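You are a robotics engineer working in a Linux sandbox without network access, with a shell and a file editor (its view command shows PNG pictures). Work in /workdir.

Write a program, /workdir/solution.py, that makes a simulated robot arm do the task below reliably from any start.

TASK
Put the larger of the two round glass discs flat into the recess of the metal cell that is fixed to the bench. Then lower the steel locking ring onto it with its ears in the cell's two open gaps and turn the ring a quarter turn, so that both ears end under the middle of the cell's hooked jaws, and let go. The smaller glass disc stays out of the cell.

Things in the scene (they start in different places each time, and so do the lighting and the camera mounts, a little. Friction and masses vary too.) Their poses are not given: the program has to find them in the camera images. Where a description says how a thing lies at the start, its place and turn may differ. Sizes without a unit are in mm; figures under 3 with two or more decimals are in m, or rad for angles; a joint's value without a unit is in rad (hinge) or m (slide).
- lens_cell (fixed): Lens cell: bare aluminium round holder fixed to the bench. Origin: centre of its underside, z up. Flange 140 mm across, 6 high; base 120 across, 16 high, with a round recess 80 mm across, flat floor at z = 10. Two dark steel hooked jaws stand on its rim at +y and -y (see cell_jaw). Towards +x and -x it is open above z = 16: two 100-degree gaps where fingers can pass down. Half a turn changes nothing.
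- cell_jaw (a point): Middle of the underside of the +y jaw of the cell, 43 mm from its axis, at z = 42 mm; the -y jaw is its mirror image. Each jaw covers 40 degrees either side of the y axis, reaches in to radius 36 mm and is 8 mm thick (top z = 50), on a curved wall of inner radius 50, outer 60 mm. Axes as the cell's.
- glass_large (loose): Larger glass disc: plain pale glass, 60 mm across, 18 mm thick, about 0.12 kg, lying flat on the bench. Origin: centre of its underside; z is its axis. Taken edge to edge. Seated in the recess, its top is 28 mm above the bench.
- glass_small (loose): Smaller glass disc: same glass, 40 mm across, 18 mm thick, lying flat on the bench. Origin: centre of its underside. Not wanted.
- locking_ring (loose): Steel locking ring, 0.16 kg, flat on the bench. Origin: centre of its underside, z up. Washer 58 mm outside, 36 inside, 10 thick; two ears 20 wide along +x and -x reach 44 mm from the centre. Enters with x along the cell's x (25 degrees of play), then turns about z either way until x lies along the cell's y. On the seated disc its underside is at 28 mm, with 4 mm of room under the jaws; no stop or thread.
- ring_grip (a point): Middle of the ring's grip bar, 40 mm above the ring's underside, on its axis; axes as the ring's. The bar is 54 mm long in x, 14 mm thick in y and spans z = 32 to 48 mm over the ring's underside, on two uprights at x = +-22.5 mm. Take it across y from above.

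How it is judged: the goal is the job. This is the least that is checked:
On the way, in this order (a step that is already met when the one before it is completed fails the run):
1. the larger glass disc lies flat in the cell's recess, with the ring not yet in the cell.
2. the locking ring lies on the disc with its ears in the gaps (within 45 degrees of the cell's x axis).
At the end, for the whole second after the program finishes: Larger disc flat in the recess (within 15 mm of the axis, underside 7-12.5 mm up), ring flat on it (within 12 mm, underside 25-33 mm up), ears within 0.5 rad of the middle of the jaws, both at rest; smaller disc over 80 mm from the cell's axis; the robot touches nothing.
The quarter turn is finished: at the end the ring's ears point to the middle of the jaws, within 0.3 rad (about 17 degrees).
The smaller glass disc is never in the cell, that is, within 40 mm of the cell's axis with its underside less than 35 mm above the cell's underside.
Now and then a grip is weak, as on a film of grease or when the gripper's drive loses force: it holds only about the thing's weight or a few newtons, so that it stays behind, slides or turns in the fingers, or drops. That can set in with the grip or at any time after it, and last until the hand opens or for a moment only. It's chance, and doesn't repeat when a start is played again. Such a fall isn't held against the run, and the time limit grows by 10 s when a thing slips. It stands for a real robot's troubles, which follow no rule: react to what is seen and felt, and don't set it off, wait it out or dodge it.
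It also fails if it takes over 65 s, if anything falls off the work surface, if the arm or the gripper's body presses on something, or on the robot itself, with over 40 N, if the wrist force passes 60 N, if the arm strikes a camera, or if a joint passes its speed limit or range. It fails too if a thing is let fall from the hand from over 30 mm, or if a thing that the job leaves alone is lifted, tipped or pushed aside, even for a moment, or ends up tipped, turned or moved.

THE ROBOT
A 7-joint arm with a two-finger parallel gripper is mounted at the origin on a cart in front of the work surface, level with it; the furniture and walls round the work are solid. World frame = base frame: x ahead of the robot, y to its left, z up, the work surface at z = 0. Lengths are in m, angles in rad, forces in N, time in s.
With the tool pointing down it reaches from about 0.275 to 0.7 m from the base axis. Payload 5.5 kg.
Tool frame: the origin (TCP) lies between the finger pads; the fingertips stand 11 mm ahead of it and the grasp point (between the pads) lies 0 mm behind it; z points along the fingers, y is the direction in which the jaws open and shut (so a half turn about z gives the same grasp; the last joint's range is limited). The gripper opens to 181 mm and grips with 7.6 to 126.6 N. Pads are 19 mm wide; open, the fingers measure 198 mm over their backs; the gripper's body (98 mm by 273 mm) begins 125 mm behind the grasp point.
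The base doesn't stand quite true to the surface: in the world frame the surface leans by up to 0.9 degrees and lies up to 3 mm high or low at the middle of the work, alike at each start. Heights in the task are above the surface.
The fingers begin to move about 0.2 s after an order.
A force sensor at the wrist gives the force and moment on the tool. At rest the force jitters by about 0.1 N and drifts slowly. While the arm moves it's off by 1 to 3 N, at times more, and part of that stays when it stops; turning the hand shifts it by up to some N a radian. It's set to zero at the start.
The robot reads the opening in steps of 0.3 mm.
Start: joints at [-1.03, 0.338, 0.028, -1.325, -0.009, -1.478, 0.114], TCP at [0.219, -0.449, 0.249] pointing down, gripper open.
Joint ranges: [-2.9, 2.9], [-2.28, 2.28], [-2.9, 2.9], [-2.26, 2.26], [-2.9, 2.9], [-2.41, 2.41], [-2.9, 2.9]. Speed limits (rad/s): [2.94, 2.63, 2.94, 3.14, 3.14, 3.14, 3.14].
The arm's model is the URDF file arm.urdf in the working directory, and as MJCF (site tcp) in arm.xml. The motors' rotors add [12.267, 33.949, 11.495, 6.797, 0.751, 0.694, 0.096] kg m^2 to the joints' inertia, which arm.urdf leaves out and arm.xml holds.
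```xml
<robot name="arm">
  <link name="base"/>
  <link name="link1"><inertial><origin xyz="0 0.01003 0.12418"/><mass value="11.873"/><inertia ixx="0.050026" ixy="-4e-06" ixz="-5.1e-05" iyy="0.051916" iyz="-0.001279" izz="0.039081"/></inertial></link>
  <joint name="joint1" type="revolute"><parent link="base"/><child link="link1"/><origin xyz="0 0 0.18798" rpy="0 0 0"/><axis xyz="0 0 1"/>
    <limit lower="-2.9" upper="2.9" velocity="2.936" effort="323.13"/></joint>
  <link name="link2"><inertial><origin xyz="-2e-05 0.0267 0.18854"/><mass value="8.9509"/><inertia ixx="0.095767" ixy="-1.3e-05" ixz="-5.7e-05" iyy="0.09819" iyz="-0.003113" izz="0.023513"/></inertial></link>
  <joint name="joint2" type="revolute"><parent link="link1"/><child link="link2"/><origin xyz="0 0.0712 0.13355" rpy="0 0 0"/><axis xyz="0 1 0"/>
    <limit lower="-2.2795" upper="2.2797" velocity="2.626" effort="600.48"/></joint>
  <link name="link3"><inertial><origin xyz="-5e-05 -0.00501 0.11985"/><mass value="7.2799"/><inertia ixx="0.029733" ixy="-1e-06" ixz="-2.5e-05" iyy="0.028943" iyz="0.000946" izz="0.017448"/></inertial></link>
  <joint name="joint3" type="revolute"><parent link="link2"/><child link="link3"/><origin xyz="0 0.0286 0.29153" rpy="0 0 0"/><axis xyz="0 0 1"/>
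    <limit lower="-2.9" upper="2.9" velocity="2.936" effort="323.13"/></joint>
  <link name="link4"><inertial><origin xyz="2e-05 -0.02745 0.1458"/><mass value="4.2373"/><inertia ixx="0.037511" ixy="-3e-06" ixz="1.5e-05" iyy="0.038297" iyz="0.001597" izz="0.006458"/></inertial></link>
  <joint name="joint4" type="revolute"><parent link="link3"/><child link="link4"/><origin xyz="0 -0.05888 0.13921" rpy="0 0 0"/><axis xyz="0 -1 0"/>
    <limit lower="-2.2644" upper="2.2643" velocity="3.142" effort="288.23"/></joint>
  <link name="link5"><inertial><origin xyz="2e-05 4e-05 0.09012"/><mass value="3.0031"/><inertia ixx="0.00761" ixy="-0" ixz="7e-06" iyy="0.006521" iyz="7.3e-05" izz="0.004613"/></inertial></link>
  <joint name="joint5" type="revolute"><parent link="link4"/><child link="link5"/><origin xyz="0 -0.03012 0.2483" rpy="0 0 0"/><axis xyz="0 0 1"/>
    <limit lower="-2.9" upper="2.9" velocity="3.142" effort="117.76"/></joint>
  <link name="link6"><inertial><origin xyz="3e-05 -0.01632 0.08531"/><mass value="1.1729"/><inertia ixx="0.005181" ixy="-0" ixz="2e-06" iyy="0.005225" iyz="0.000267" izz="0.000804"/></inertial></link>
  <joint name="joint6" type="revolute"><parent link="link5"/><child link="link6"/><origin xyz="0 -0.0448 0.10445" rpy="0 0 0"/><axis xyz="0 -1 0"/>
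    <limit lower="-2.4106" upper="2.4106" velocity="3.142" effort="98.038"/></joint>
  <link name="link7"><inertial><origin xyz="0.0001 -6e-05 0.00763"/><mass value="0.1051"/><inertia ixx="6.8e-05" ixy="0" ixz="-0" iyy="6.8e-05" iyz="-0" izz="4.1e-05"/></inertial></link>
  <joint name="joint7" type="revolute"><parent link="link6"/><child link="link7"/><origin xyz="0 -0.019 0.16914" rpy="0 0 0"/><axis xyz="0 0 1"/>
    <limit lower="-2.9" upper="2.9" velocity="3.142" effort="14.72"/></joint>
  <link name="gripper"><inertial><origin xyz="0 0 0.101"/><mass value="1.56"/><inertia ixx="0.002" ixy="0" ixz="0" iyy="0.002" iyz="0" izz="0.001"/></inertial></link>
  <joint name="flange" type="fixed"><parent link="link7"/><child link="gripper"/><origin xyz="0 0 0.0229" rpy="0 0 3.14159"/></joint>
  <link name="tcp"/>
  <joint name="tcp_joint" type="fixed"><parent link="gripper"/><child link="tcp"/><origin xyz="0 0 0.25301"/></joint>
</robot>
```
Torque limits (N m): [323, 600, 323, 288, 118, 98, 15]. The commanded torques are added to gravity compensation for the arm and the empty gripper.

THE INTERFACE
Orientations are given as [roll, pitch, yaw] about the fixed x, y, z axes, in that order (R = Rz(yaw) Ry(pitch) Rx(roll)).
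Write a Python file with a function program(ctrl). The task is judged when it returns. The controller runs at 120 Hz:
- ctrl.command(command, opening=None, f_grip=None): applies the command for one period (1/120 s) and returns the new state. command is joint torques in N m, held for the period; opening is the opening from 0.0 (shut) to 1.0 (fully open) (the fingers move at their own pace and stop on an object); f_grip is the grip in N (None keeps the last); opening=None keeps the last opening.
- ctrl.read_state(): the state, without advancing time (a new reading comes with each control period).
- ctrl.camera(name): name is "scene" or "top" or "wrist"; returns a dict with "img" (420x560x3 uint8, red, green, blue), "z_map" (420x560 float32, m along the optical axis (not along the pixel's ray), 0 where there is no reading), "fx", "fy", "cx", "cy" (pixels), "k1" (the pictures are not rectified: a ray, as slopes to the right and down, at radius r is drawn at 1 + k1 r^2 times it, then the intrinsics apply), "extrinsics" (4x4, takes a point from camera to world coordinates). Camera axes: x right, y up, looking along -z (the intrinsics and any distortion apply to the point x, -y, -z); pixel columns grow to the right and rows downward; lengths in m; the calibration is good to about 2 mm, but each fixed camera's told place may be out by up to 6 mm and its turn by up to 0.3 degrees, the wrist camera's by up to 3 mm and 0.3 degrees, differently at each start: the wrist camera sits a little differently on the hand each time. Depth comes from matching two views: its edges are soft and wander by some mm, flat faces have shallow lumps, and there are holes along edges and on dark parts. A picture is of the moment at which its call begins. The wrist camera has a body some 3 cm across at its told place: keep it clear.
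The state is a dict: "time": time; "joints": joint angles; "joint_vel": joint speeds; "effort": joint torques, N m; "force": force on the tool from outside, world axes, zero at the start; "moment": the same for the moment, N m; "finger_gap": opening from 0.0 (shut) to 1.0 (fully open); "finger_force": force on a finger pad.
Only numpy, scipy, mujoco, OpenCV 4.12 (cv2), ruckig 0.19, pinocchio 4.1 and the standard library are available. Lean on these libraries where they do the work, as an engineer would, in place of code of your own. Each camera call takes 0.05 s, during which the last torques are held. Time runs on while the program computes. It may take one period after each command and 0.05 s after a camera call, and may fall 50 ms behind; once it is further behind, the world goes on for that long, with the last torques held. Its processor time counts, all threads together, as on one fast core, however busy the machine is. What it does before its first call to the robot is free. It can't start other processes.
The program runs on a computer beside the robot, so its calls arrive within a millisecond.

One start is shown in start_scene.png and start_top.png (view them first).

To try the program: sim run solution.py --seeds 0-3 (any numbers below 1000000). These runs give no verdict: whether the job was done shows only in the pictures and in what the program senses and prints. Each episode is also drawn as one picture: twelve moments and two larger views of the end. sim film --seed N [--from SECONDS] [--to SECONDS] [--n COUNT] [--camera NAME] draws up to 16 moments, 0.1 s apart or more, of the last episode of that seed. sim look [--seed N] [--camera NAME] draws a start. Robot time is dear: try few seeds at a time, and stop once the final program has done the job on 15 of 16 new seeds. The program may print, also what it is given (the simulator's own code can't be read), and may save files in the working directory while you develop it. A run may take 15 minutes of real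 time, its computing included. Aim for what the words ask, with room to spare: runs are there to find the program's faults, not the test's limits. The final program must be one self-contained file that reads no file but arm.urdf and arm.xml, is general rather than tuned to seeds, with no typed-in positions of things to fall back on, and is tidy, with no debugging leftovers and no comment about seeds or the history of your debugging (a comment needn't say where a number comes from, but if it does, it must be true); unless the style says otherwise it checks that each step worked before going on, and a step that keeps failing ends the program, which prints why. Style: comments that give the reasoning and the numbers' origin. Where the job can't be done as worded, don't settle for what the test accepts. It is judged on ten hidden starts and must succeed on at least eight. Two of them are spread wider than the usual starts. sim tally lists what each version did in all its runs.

View /workdir/start_scene.png

View /workdir/start_top.png

```bash
cd /workdir; ls -la; cat arm.xml; sim --help; sim run --help; sim look --help; sim film --help; nproc; python -c "import matplotlib; print(matplotlib.__version__)"
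```

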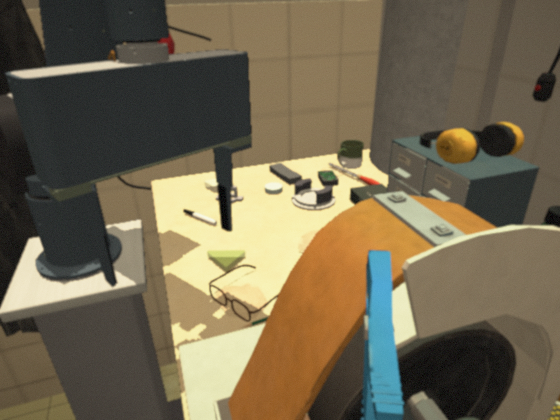

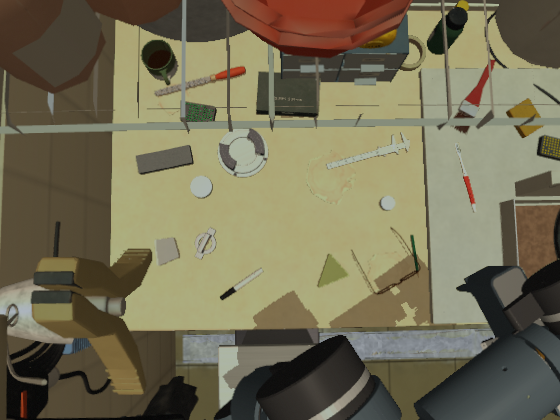

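```text
total 628
drwxr-xr-x  3 agent agent   4096 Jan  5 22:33 .
drwxr-xr-x 23 root  root    4096 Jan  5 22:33 ..
-rw-r--r--  1 agent agent   3493 Jan  1  1970 arm.urdf
-rw-r--r--  1 agent agent   2426 Jan  1  1970 arm.xml
drwxr-xr-x  2 agent agent   4096 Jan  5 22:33 pics
-rw-r--r--  1 agent agent 367016 Jan  1  1970 start_scene.png
-rw-r--r--  1 agent agent 253055 Jan  1  1970 start_top.png
<mujoco model="arm">
  <compiler angle="radian" eulerseq="XYZ"/>
  <worldbody>
    <body name="link1" pos="0 0 0.18798" euler="0 0 0">
      <joint name="joint1" axis="0 0 1" range="-2.9 2.9" armature="12.3"/>
      <inertial pos="0 0.01003 0.12418" mass="11.873" fullinertia="0.050026 0.051916 0.039081 -4e-06 -5.1e-05 -0.001279"/>
      <body name="link2" pos="0 0.0712 0.13355" euler="0 0 0">
        <joint name="joint2" axis="0 1 0" range="-2.2795 2.2797" armature="33.9"/>
        <inertial pos="-2e-05 0.0267 0.18854" mass="8.9509" fullinertia="0.095767 0.09819 0.023513 -1.3e-05 -5.7e-05 -0.003113"/>
        <body name="link3" pos="0 0.0286 0.29153" euler="0 0 0">
          <joint name="joint3" axis="0 0 1" range="-2.9 2.9" armature="11.5"/>
          <inertial pos="-5e-05 -0.00501 0.11985" mass="7.2799" fullinertia="0.029733 0.028943 0.017448 -1e-06 -2.5e-05 0.000946"/>
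          <body name="link4" pos="0 -0.05888 0.13921" euler="0 0 0">
            <joint name="joint4" axis="0 -1 0" range="-2.2644 2.2643" armature="6.8"/>
            <inertial pos="2e-05 -0.02745 0.1458" mass="4.2373" fullinertia="0.037511 0.038297 0.006458 -3e-06 1.5e-05 0.001597"/>
            <body name="link5" pos="0 -0.03012 0.2483" euler="0 0 0">
              <joint name="joint5" axis="0 0 1" range="-2.9 2.9" armature="0.751"/>
              <inertial pos="2e-05 4e-05 0.09012" mass="3.0031" fullinertia="0.00761 0.006521 0.004613 -0 7e-06 7.3e-05"/>
              <body name="link6" pos="0 -0.0448 0.10445" euler="0 0 0">
                <joint name="joint6" axis="0 -1 0" range="-2.4106 2.4106" armature="0.694"/>
                <inertial pos="3e-05 -0.01632 0.08531" mass="1.1729" fullinertia="0.005181 0.005225 0.000804 -0 2e-06 0.000267"/>
                <body name="link7" pos="0 -0.019 0.16914" euler="0 0 0">
                  <joint name="joint7" axis="0 0 1" range="-2.9 2.9" armature="0.0962"/>
                  <inertial pos="0.0001 -6e-05 0.00763" mass="0.1051" fullinertia="6.8e-05 6.8e-05 4.1e-05 0 -0 -0"/>
                  <body name="gripper" pos="0 0 0.0229" euler="0 0 3.14159">
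                    <inertial pos="0 0 0.101" mass="1.56" diaginertia="0.002 0.002 0.001"/>
                    <site name="tcp" pos="0 0 0.25301"/>
                  </body>
                </body>
              </body>
            </body>
          </body>
        </body>
      </body>
    </body>
  </worldbody>
</mujoco>usage: sim [-h] {run,look,film,tally} ...

positional arguments:
  {run,look,film,tally}

options:
  -h, --help            show this help message and exit
usage: sim run [-h] [--seeds SEEDS] [--film] program

positional arguments:
  program

options:
  -h, --help     show this help message and exit
  --seeds SEEDS
  --film
usage: sim look [-h] [--seed SEED] [--camera CAMERA]

options:
  -h, --help       show this help message and exit
  --seed SEED
  --camera CAMERA
usage: sim film [-h] [--seed SEED] [--from START] [--to STOP] [--n N]
                [--camera CAMERA]

options:
  -h, --help       show this help message and exit
  --seed SEED
  --from START
  --to STOP
  --n N
  --camera CAMERA
4
Traceback (most recent call last):
  File "<string>", line 1, in <module>
    import matplotlib; print(matplotlib.__version__)
    ^^^^^^^^^^^^^^^^^
ModuleNotFoundError: No module named 'matplotlib'
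```

```bash
cd /workdir; for s in 1 2 3 4 5 6; do sim look --seed $s --camera top; done; sim look --seed 1 --camera wrist; sim look --seed 1; ls pics
```

```text
picture: /workdir/pics/look_1.png
picture: /workdir/pics/look_2.png
picture: /workdir/pics/look_3.png
picture: /workdir/pics/look_4.png
picture: /workdir/pics/look_5.png
picture: /workdir/pics/look_6.png
picture: /workdir/pics/look_7.png
picture: /workdir/pics/look_8.png
look_1.png
look_2.png
look_3.png
look_4.png
look_5.png
look_6.png
look_7.png
look_8.png
```

```bash
cd /workdir; python -c "
import cv2,numpy as np
I=[cv2.imread(f'pics/look_{i}.png') for i in range(1,9)]
print([i.shape for i in I])
I=[cv2.resize(i,(560,420)) for i in I];I.append(I[0]*0)
cv2.imwrite('m.png',np.vstack([np.hstack(I[k:k+3]) for k in (0,3,6)]))"
```

View /workdir/m.png

```text
[(420, 560, 3), (420, 560, 3), (420, 560, 3), (420, 560, 3), (420, 560, 3), (420, 560, 3), (420, 560, 3), (420, 560, 3)]
```

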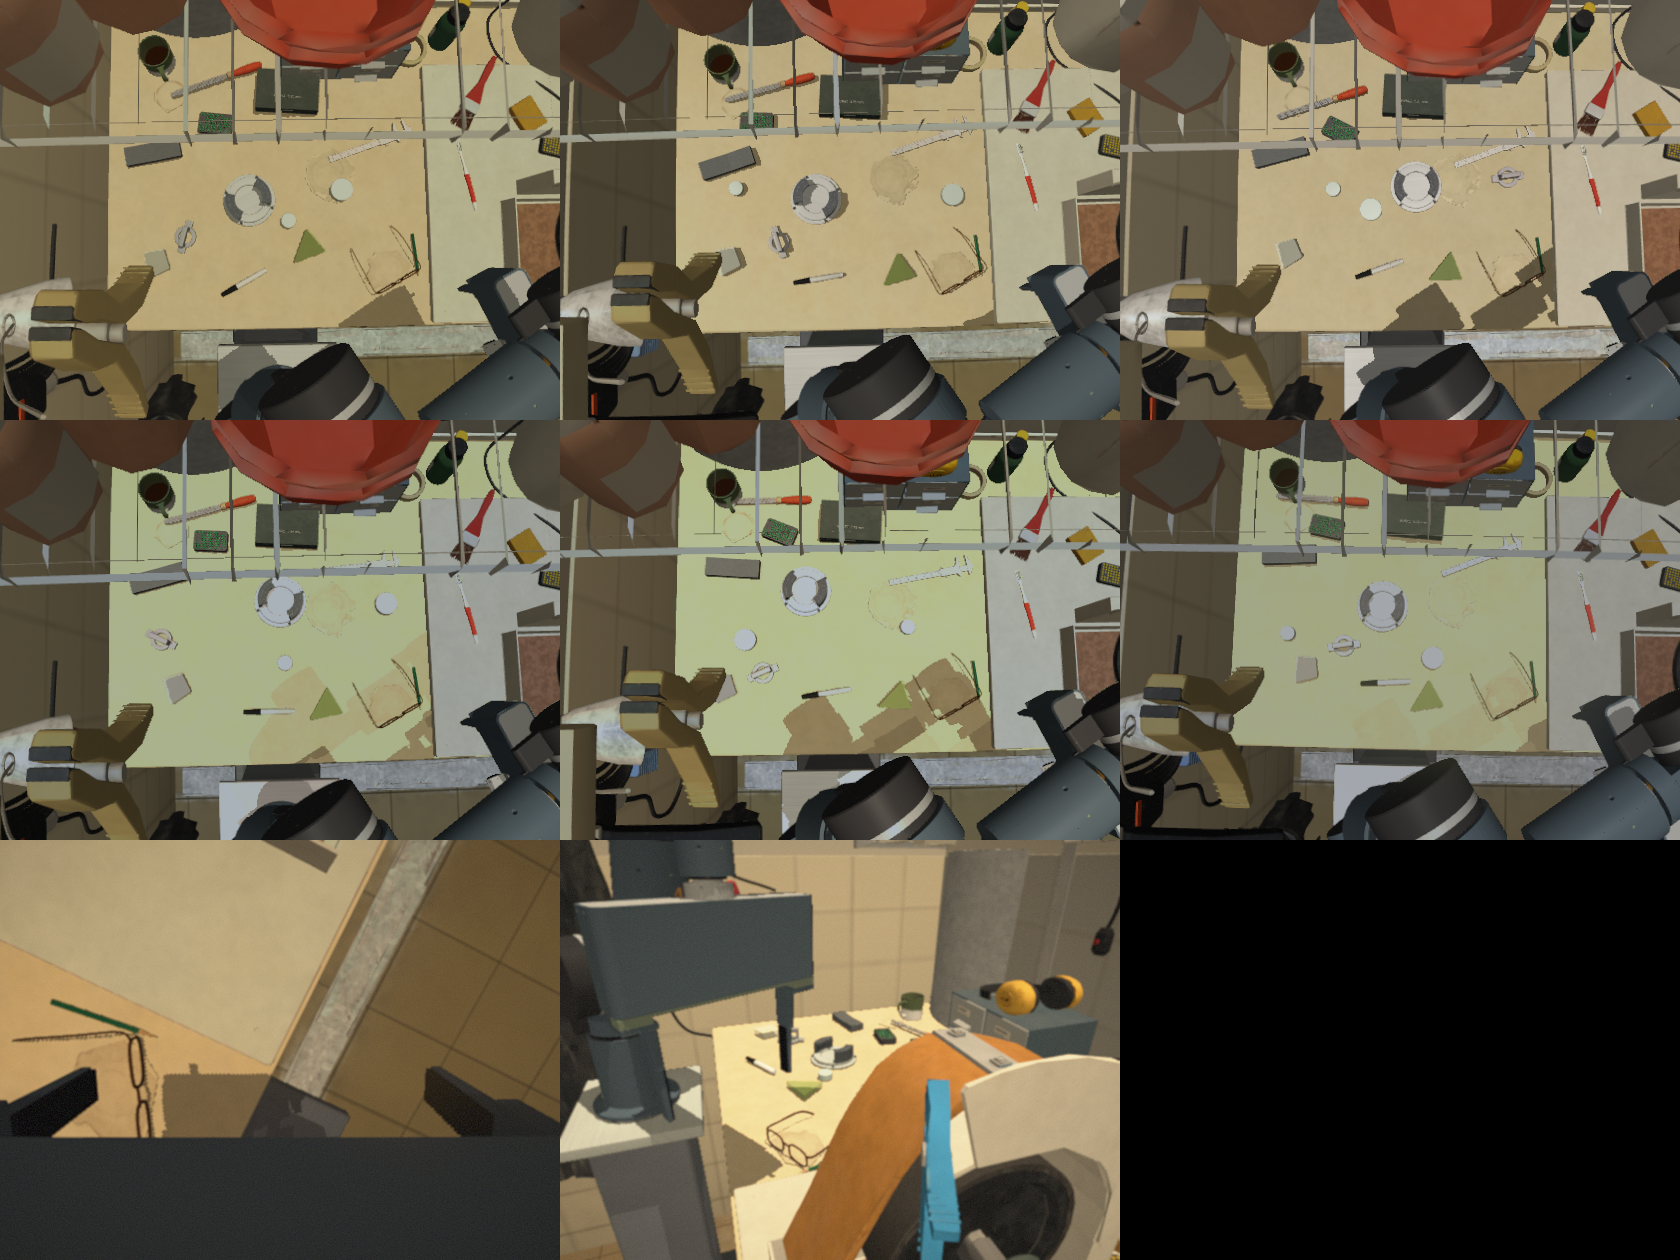

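```bash
cd /workdir; mkdir -p d; cat > p0.py <<'E'
import pickle,time,numpy as np
def program(ctrl):
    s=ctrl.read_state();print(s)
    D={n:ctrl.camera(n) for n in ('top','scene','wrist')}
    for n,c in D.items(): print(n,{k:v for k,v in c.items() if k not in('img','z_map')})
    D['s']=ctrl.read_state();print(D['s'])
    pickle.dump(D,open('d/start.pkl','wb'))
E
sim run p0.py --seeds 0; ls d pics
```

```text
seed 0: ran (1.45 s)
  peaks (forces smoothed over 0.04 s; joint_speed as a share of its limit): {'wrist_N': 0.03, 'joint_speed': 0.0}
  printed:
    {'time': 0.0, 'joints': array([-1.03019604,  0.33867888,  0.02809363, -1.32553754, -0.00920129,
           -1.47849919,  0.11410226]), 'joint_vel': array([-9.67885407e-04, -4.01223354e-04, -7.97706450e-04, -3.11917378e-05,
            4.54383807e-04,  1.48062760e-03,  1.46735297e-04]), 'effort': array([-4.69701430e-01, -5.58296463e+01, -3.71269189e+00,  2.56531086e+01,
           -1.79183267e+00, -5.48666361e-02,  5.79853529e-03]), 'force': array([0., 0., 0.]), 'moment': array([-0.00174354, -0.00112778, -0.00262255]), 'finger_force': 0.0, 'finger_gap': 1.0006635700066357}
    top {'fx': 507.71027026200784, 'fy': 507.71027026200784, 'cx': 275.33205967360254, 'cy': 209.18208072759342, 'k1': -0.06783292740490024, 'extrinsics': array([[ 0.00262759,  0.99247196, -0.12244391,  0.37184921],
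           [-0.99999185,  0.00298319,  0.00272098,  0.0264687 ],
           [ 0.00306577,  0.12243576,  0.99247171,  1.36124079],
           [ 0.        ,  0.        ,  0.        ,  1.        ]])}
    scene {'fx': 398.21917001197096, 'fy': 398.21917001197096, 'cx': 280.4340571989844, 'cy': 209.48235996804928, 'k1': -0.011711875831953825, 'extrinsics': array([[ 0.94966943,  0.14500352, -0.27767238,  0.19208196],
           [-0.31285241,  0.3941722 , -0.86414793, -0.98723784],
           [-0.01585376,  0.90752535,  0.41969799,  0.5348477 ],
           [ 0.        ,  0.        ,  0.        ,  1.        ]])}
    wrist {'fx': 456.273232833981, 'fy': 456.273232833981, 'cx': 281.6789518661127, 'cy': 203.82559974236744, 'k1': -0.026147344432422205, 'extrinsics': array([[-0.8987255 ,  0.43045605,  0.08366638,  0.2408461 ],
           [-0.43850989, -0.88275407, -0.1686841 , -0.51445925],
           [ 0.00124575, -0.18828924,  0.98211283,  0.4829046 ],
           [ 0.        ,  0.        ,  0.        ,  1.        ]])}
    {'time': 0.15, 'joints': array([-1.03019533,  0.33867836,  0.02809112, -1.32553789, -0.00920219,
           -1.47849759,  0.11409971]), 'joint_vel': array([ 1.92512048e-04,  5.68338145e-05,  1.01220469e-04, -1.00828066e-03,
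           -1.33027289e-04, -1.04941459e-04,  6.51851371e-04]), 'effort': array([-4.59604758e-01, -5.60006345e+01, -3.71015762e+00,  2.56620862e+01,
           -1.78240789e+00, -5.66206327e-02, -2.76267046e-03]), 'force': array([ 0.00532936,  0.06602653, -0.02794865]), 'moment': array([-0.00475772,  0.00127769,  0.00238216]), 'finger_force': 0.0, 'finger_gap': 1.0006635700066357}
1 run
d:
start.pkl

pics:
look_1.png
look_2.png
look_3.png
look_4.png
look_5.png
look_6.png
look_7.png
look_8.png
```

```bash
cd /workdir; cat > u.py <<'E'
import pickle,numpy as np,cv2
np.set_printoptions(precision=4,suppress=True,linewidth=160)
def cloud(c):
    v,u=np.mgrid[:420,:560]
    x=(u-c['cx'])/c['fx'];y=(v-c['cy'])/c['fy'];a,b=x,y
    for _ in range(5):
        s=1+c['k1']*(a*a+b*b);a,b=x/s,y/s
    z=c['z_map'];P=np.stack([a*z,-b*z,-z],-1);E=c['extrinsics']
    P=P@E[:3,:3].T+E[:3,3];P[z<=0]=np.nan
    return P
def col(z,lo,hi):
    im=cv2.applyColorMap((np.clip(np.nan_to_num((z-lo)/(hi-lo)),0,1)*255).astype(np.uint8),cv2.COLORMAP_TURBO);im[~np.isfinite(z)]=0;return im
E
python -c "
from u import *
D=pickle.load(open('d/start.pkl','rb'))
P={n:cloud(D[n]) for n in ('top','scene','wrist')}
a=np.hstack([col(P['top'][...,2],-.01,.06),col(P['top'][...,2],0,1.2),col(P['scene'][...,2],0,.6)])
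A=np.vstack([p.reshape(-1,3) for p in P.values()]);A=A[np.isfinite(A[:,0])]
H=np.full((420,560),np.nan);A=A[np.argsort(A[:,2])]
r=((1.3-A[:,0])/.004).astype(int);c=((1.12-A[:,1])/.004).astype(int);k=(r>=0)&(r<420)&(c>=0)&(c<560)
H[r[k],c[k]]=A[k,2]
S=np.full((420,560),np.nan);r=((1.4-A[:,2])/.004).astype(int);c=((A[:,0]+.5)/.004).astype(int);k=(r>=0)&(r<420)&(c>=0)&(c<560)&(abs(A[:,1])<.55);S[r[k],c[k]]=A[k,1]
b=np.hstack([col(P['wrist'][...,2],-.01,.06),col(H,0,1.2),col(S,-.55,.55)])
cv2.imwrite('m.png',np.vstack([a,b]))
T=P['top']
for n,(u,v) in dict(cell=(243,152),L=(201,187),S=(387,203),ring=(205,243),bar=(250,125),bar2=(100,128),bowl=(320,40),glove=(80,300),glove2=(135,260),draw=(330,65),book=(285,95),mug=(150,45),c1=(115,325),c2=(425,320),plate=(450,250),box=(540,240)).items(): print(n,T[v,u])
import mujoco
m=mujoco.MjModel.from_xml_path('arm.xml');d=mujoco.MjData(m);d.qpos[:]=D['s']['joints'];mujoco.mj_forward(m,d)
X=np.eye(4);X[:3,:3]=d.site_xmat[0].reshape(3,3);X[:3,3]=d.site_xpos[0];print(X);print(np.linalg.inv(X)@D['wrist']['extrinsics']);print(d.xpos)
"
```

View /workdir/m.png

```text
cell [0.6972 0.1117 0.0014]
L [0.5982 0.2235 0.0104]
S [ 0.5579 -0.2811 -0.0023]
ring [0.4474 0.2102 0.0068]
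bar [nan nan nan]
bar2 [0.7148 0.4482 0.1762]
bowl [0.4885 0.0033 1.118 ]
glove [0.3588 0.113  1.1336]
glove2 [ 0.4013  0.3989 -0.0006]
draw [ 0.4936 -0.0066  1.0744]
book [ 0.8436 -0.0023  0.0476]
mug [ 1.0097  0.3807 -0.0004]
c1 [0.3429 0.1119 1.0849]
c2 [ 0.2437 -0.3777 -0.0068]
plate [ 0.4288 -0.4384  0.0313]
box [ 0.4546 -0.6824  0.0373]
[[ 0.4384 -0.8988 -0.0004  0.2191]
 [-0.8988 -0.4384  0.0009 -0.4491]
 [-0.001  -0.0001 -1.      0.249 ]
 [ 0.      0.      0.      1.    ]]
[[ 0.0001  0.9823  0.1873  0.068 ]
 [ 1.      0.0002 -0.0013  0.0091]
 [-0.0013  0.1873 -0.9823 -0.2339]
 [ 0.      0.      0.      1.    ]]
[[ 0.      0.      0.    ]
 [ 0.      0.      0.188 ]
 [ 0.061   0.0366  0.3215]
 [ 0.1354 -0.0317  0.5965]
 [ 0.1096 -0.103   0.7273]
 [ 0.2171 -0.3276  0.7038]
 [ 0.2353 -0.4393  0.6941]
 [ 0.2192 -0.4494  0.525 ]
 [ 0.2192 -0.4494  0.5021]]
```

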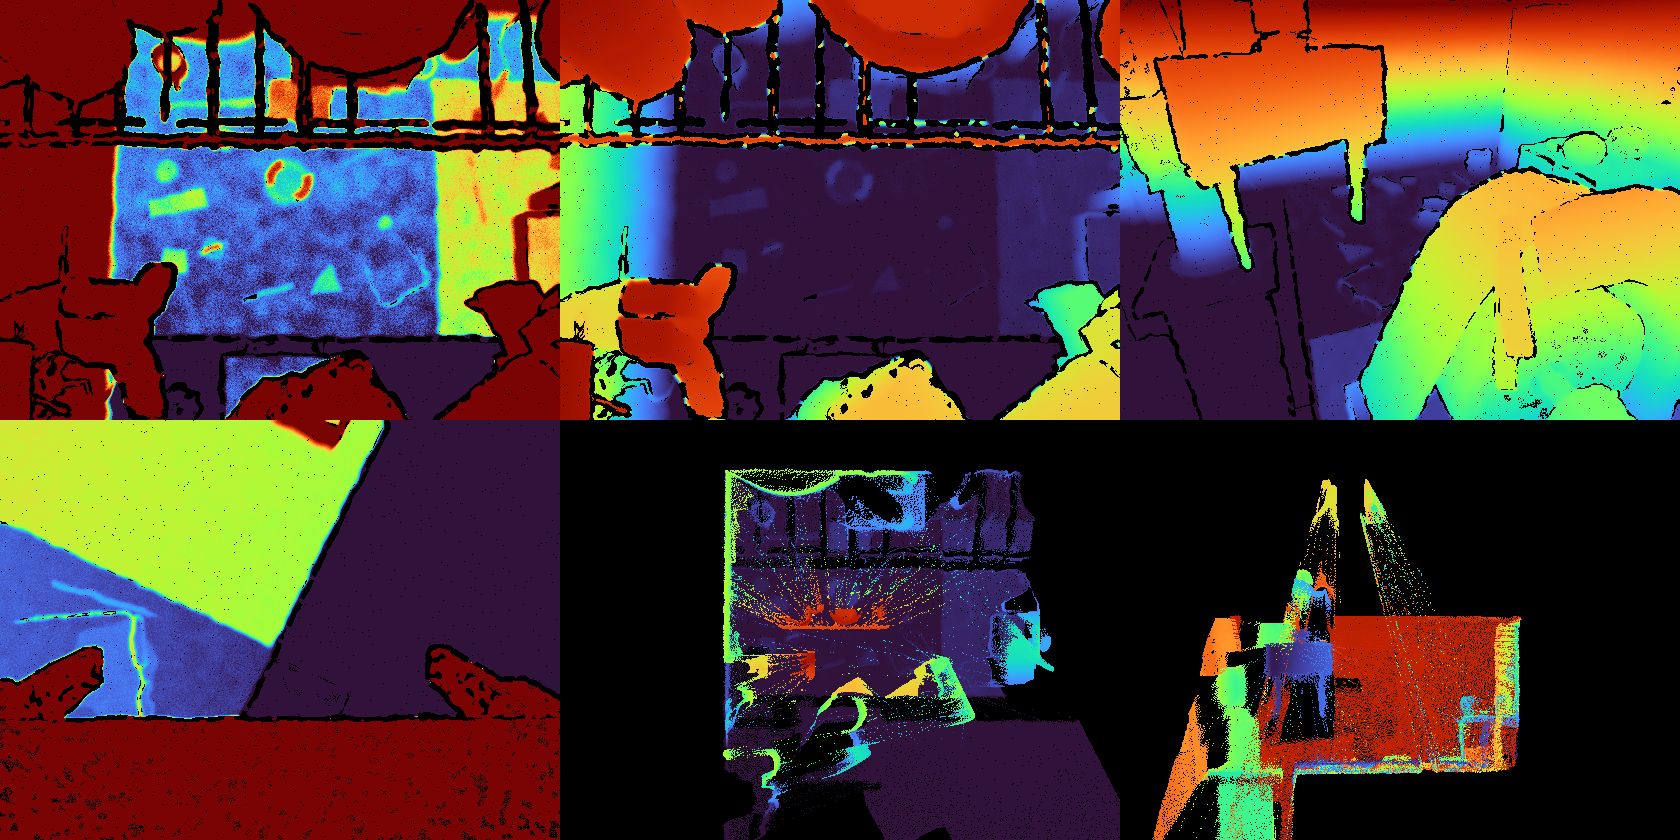

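```bash
cd /workdir; python -c "
from u import *
D=pickle.load(open('d/start.pkl','rb'))
P={n:cloud(D[n]) for n in ('top','scene','wrist')}
T=P['top']
for v in range(240,420,15): print(v,' '.join('%.2f,%.2f,%.2f|'%tuple(T[v,u]) for u in range(5,200,22)))
for v in range(10,240,25): print(v,' '.join('%.2f,%.2f,%.2f|'%tuple(T[v,u]) for u in range(5,560,60)))
W=P['wrist']
import mujoco
m=mujoco.MjModel.from_xml_path('arm.xml');d=mujoco.MjData(m);d.qpos[:]=D['s']['joints'];mujoco.mj_forward(m,d)
Wt=(W-d.site_xpos[0])@d.site_xmat[0].reshape(3,3)
for p in [(90,240),(90,255),(60,260),(30,275),(10,280),(440,240),(480,270),(540,280),(280,310)]: print(p,Wt[p[1],p[0]])
cv2.imwrite('m.png',cv2.resize(np.hstack([D[n]['img'][...,::-1] for n in ('top','scene')]),None,fx=1.7,fy=1.7,interpolation=cv2.INTER_CUBIC))
"
```

View /workdir/m.png

```text
240 0.42,0.46,0.56| 0.42,0.45,0.50| 0.43,0.46,0.40| 0.44,0.46,0.30| 0.44,0.45,0.18| 0.45,0.45,0.00| 0.46,0.40,-0.00| 0.46,0.34,0.00| 0.46,0.28,-0.00|
255 0.40,0.46,0.56| 0.40,0.45,0.49| 0.40,0.46,0.40| 0.40,0.45,0.31| 0.41,0.45,0.17| 0.41,0.45,0.01| 0.41,0.39,-0.00| 0.42,0.33,-0.00| 0.41,0.27,0.03|
270 0.37,0.46,0.56| 0.37,0.46,0.48| 0.37,0.45,0.41| 0.37,0.45,0.30| 0.37,0.45,0.17| 0.37,0.45,0.01| 0.37,0.39,0.00| 0.37,0.11,0.99| 0.38,0.27,0.02|
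285 0.35,0.46,0.56| 0.35,0.45,0.49| nan,nan,nan| 0.37,0.12,1.12| 0.37,0.11,1.12| 0.36,0.11,1.09| nan,nan,nan| 0.36,0.10,1.02| 0.34,0.27,0.00|
300 0.33,0.38,0.70| 0.33,0.33,0.73| 0.34,0.31,0.73| 0.36,0.12,1.14| 0.36,0.11,1.13| 0.36,0.10,1.12| 0.36,0.10,1.08| 0.35,0.10,1.03| 0.30,0.27,-0.00|
315 0.32,0.35,0.75| 0.32,0.32,0.76| 0.32,0.30,0.74| nan,nan,nan| 0.34,0.14,1.03| 0.35,0.11,1.10| 0.35,0.10,1.08| nan,nan,nan| 0.26,0.27,-0.01|
330 0.30,0.35,0.74| 0.30,0.32,0.76| 0.30,0.30,0.73| 0.35,0.12,1.14| 0.35,0.11,1.14| 0.34,0.10,1.11| 0.34,0.10,1.07| 0.22,0.33,-0.00| 0.22,0.27,-0.00|
345 0.34,0.14,1.14| 0.34,0.14,1.13| 0.28,0.31,0.72| 0.34,0.12,1.13| 0.34,0.11,1.14| 0.34,0.10,1.12| 0.33,0.10,1.08| 0.10,0.46,-0.58| 0.05,0.44,-0.92|
360 0.34,0.13,1.16| 0.33,0.13,1.14| nan,nan,nan| nan,nan,nan| 0.33,0.11,1.11| 0.33,0.10,1.11| 0.32,0.10,1.07| nan,nan,nan| -0.02,0.44,-0.93|
375 0.33,0.13,1.16| 0.33,0.13,1.14| nan,nan,nan| 0.15,0.45,0.27| 0.13,0.45,0.14| 0.21,0.28,0.54| 0.31,0.11,1.05| 0.30,0.11,0.98| -0.09,0.44,-0.94|
390 0.32,0.13,1.16| 0.32,0.14,1.12| 0.19,0.36,0.59| 0.12,0.45,0.28| 0.09,0.45,0.14| 0.05,0.45,-0.04| 0.30,0.11,1.03| 0.29,0.10,1.01| nan,nan,nan|
405 0.32,0.13,1.16| 0.31,0.13,1.14| nan,nan,nan| 0.09,0.46,0.26| 0.05,0.45,0.13| 0.01,0.46,-0.06| 0.28,0.12,1.02| 0.28,0.10,1.01| -0.04,0.31,-0.25|
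10 0.49,0.15,1.16| 0.50,0.13,1.14| 0.53,0.12,1.07| 0.53,0.08,1.06| 1.02,0.10,0.18| 0.53,0.01,1.06| 0.54,-0.03,1.06| 0.52,-0.06,1.09| nan,nan,nan| 0.55,-0.16,1.04|
35 0.48,0.15,1.14| 0.49,0.13,1.12| 0.51,0.12,1.08| 1.00,0.27,0.07| 1.01,0.11,0.05| 0.49,0.01,1.12| 0.50,-0.02,1.10| 0.49,-0.05,1.12| nan,nan,nan| 0.53,-0.15,1.05|
60 nan,nan,nan| 0.48,0.14,1.11| 0.52,0.13,1.02| 0.95,0.27,0.03| 0.96,0.11,0.00| 0.52,0.01,1.03| 0.49,-0.02,1.10| 0.94,-0.38,0.06| nan,nan,nan| nan,nan,nan|
85 nan,nan,nan| 0.48,0.15,1.08| nan,nan,nan| 0.89,0.28,0.00| 0.89,0.11,0.01| nan,nan,nan| 0.87,-0.22,0.06| 0.89,-0.40,0.01| nan,nan,nan| 0.89,-0.73,0.03|
110 0.63,0.46,0.59| 0.69,0.45,0.38| nan,nan,nan| 0.81,0.27,0.01| 0.82,0.11,-0.00| nan,nan,nan| 0.82,-0.23,-0.00| 0.82,-0.39,0.00| nan,nan,nan| 0.81,-0.72,0.03|
135 nan,nan,nan| 0.49,0.20,0.95| nan,nan,nan| nan,nan,nan| nan,nan,nan| nan,nan,nan| nan,nan,nan| nan,nan,nan| nan,nan,nan| 0.73,-0.69,0.08|
160 0.55,0.46,0.57| 0.60,0.46,0.35| 0.67,0.44,0.00| 0.68,0.27,-0.01| 0.68,0.11,0.00| 0.68,-0.06,0.00| 0.68,-0.22,0.00| 0.68,-0.39,-0.00| 0.67,-0.54,0.03| 0.67,-0.72,0.03|
185 0.51,0.46,0.57| nan,nan,nan| 0.60,0.43,0.01| 0.61,0.27,-0.00| 0.61,0.11,0.00| 0.60,-0.05,0.05| 0.61,-0.22,0.00| 0.61,-0.39,-0.00| 0.60,-0.54,0.03| 0.60,-0.71,0.03|
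210 0.47,0.46,0.56| 0.49,0.45,0.35| 0.54,0.43,0.00| 0.54,0.26,0.01| 0.54,0.10,0.01| 0.54,-0.06,-0.00| 0.54,-0.22,-0.00| 0.54,-0.39,-0.00| 0.53,-0.54,0.04| 0.53,-0.69,0.06|
235 0.43,0.46,0.56| 0.44,0.41,0.44| 0.47,0.43,-0.00| 0.47,0.27,-0.00| 0.47,0.10,-0.01| 0.47,-0.06,-0.01| 0.47,-0.22,-0.00| 0.47,-0.38,-0.01| 0.47,-0.53,0.03| 0.47,-0.70,0.04|
(90, 240) [ 0.0055 -0.0899 -0.0063]
(90, 255) [-0.0018 -0.0895 -0.0085]
(60, 260) [ 0.0053 -0.0899 -0.0391]
(30, 275) [nan nan nan]
(10, 280) [ 0.0083 -0.0924 -0.073 ]
(440, 240) [ 0.0066  0.09   -0.0101]
(480, 270) [ 0.0069  0.0902 -0.0574]
(540, 280) [ 0.0145  0.096  -0.0899]
(280, 310) [ 0.0312  0.0089 -0.1509]
```

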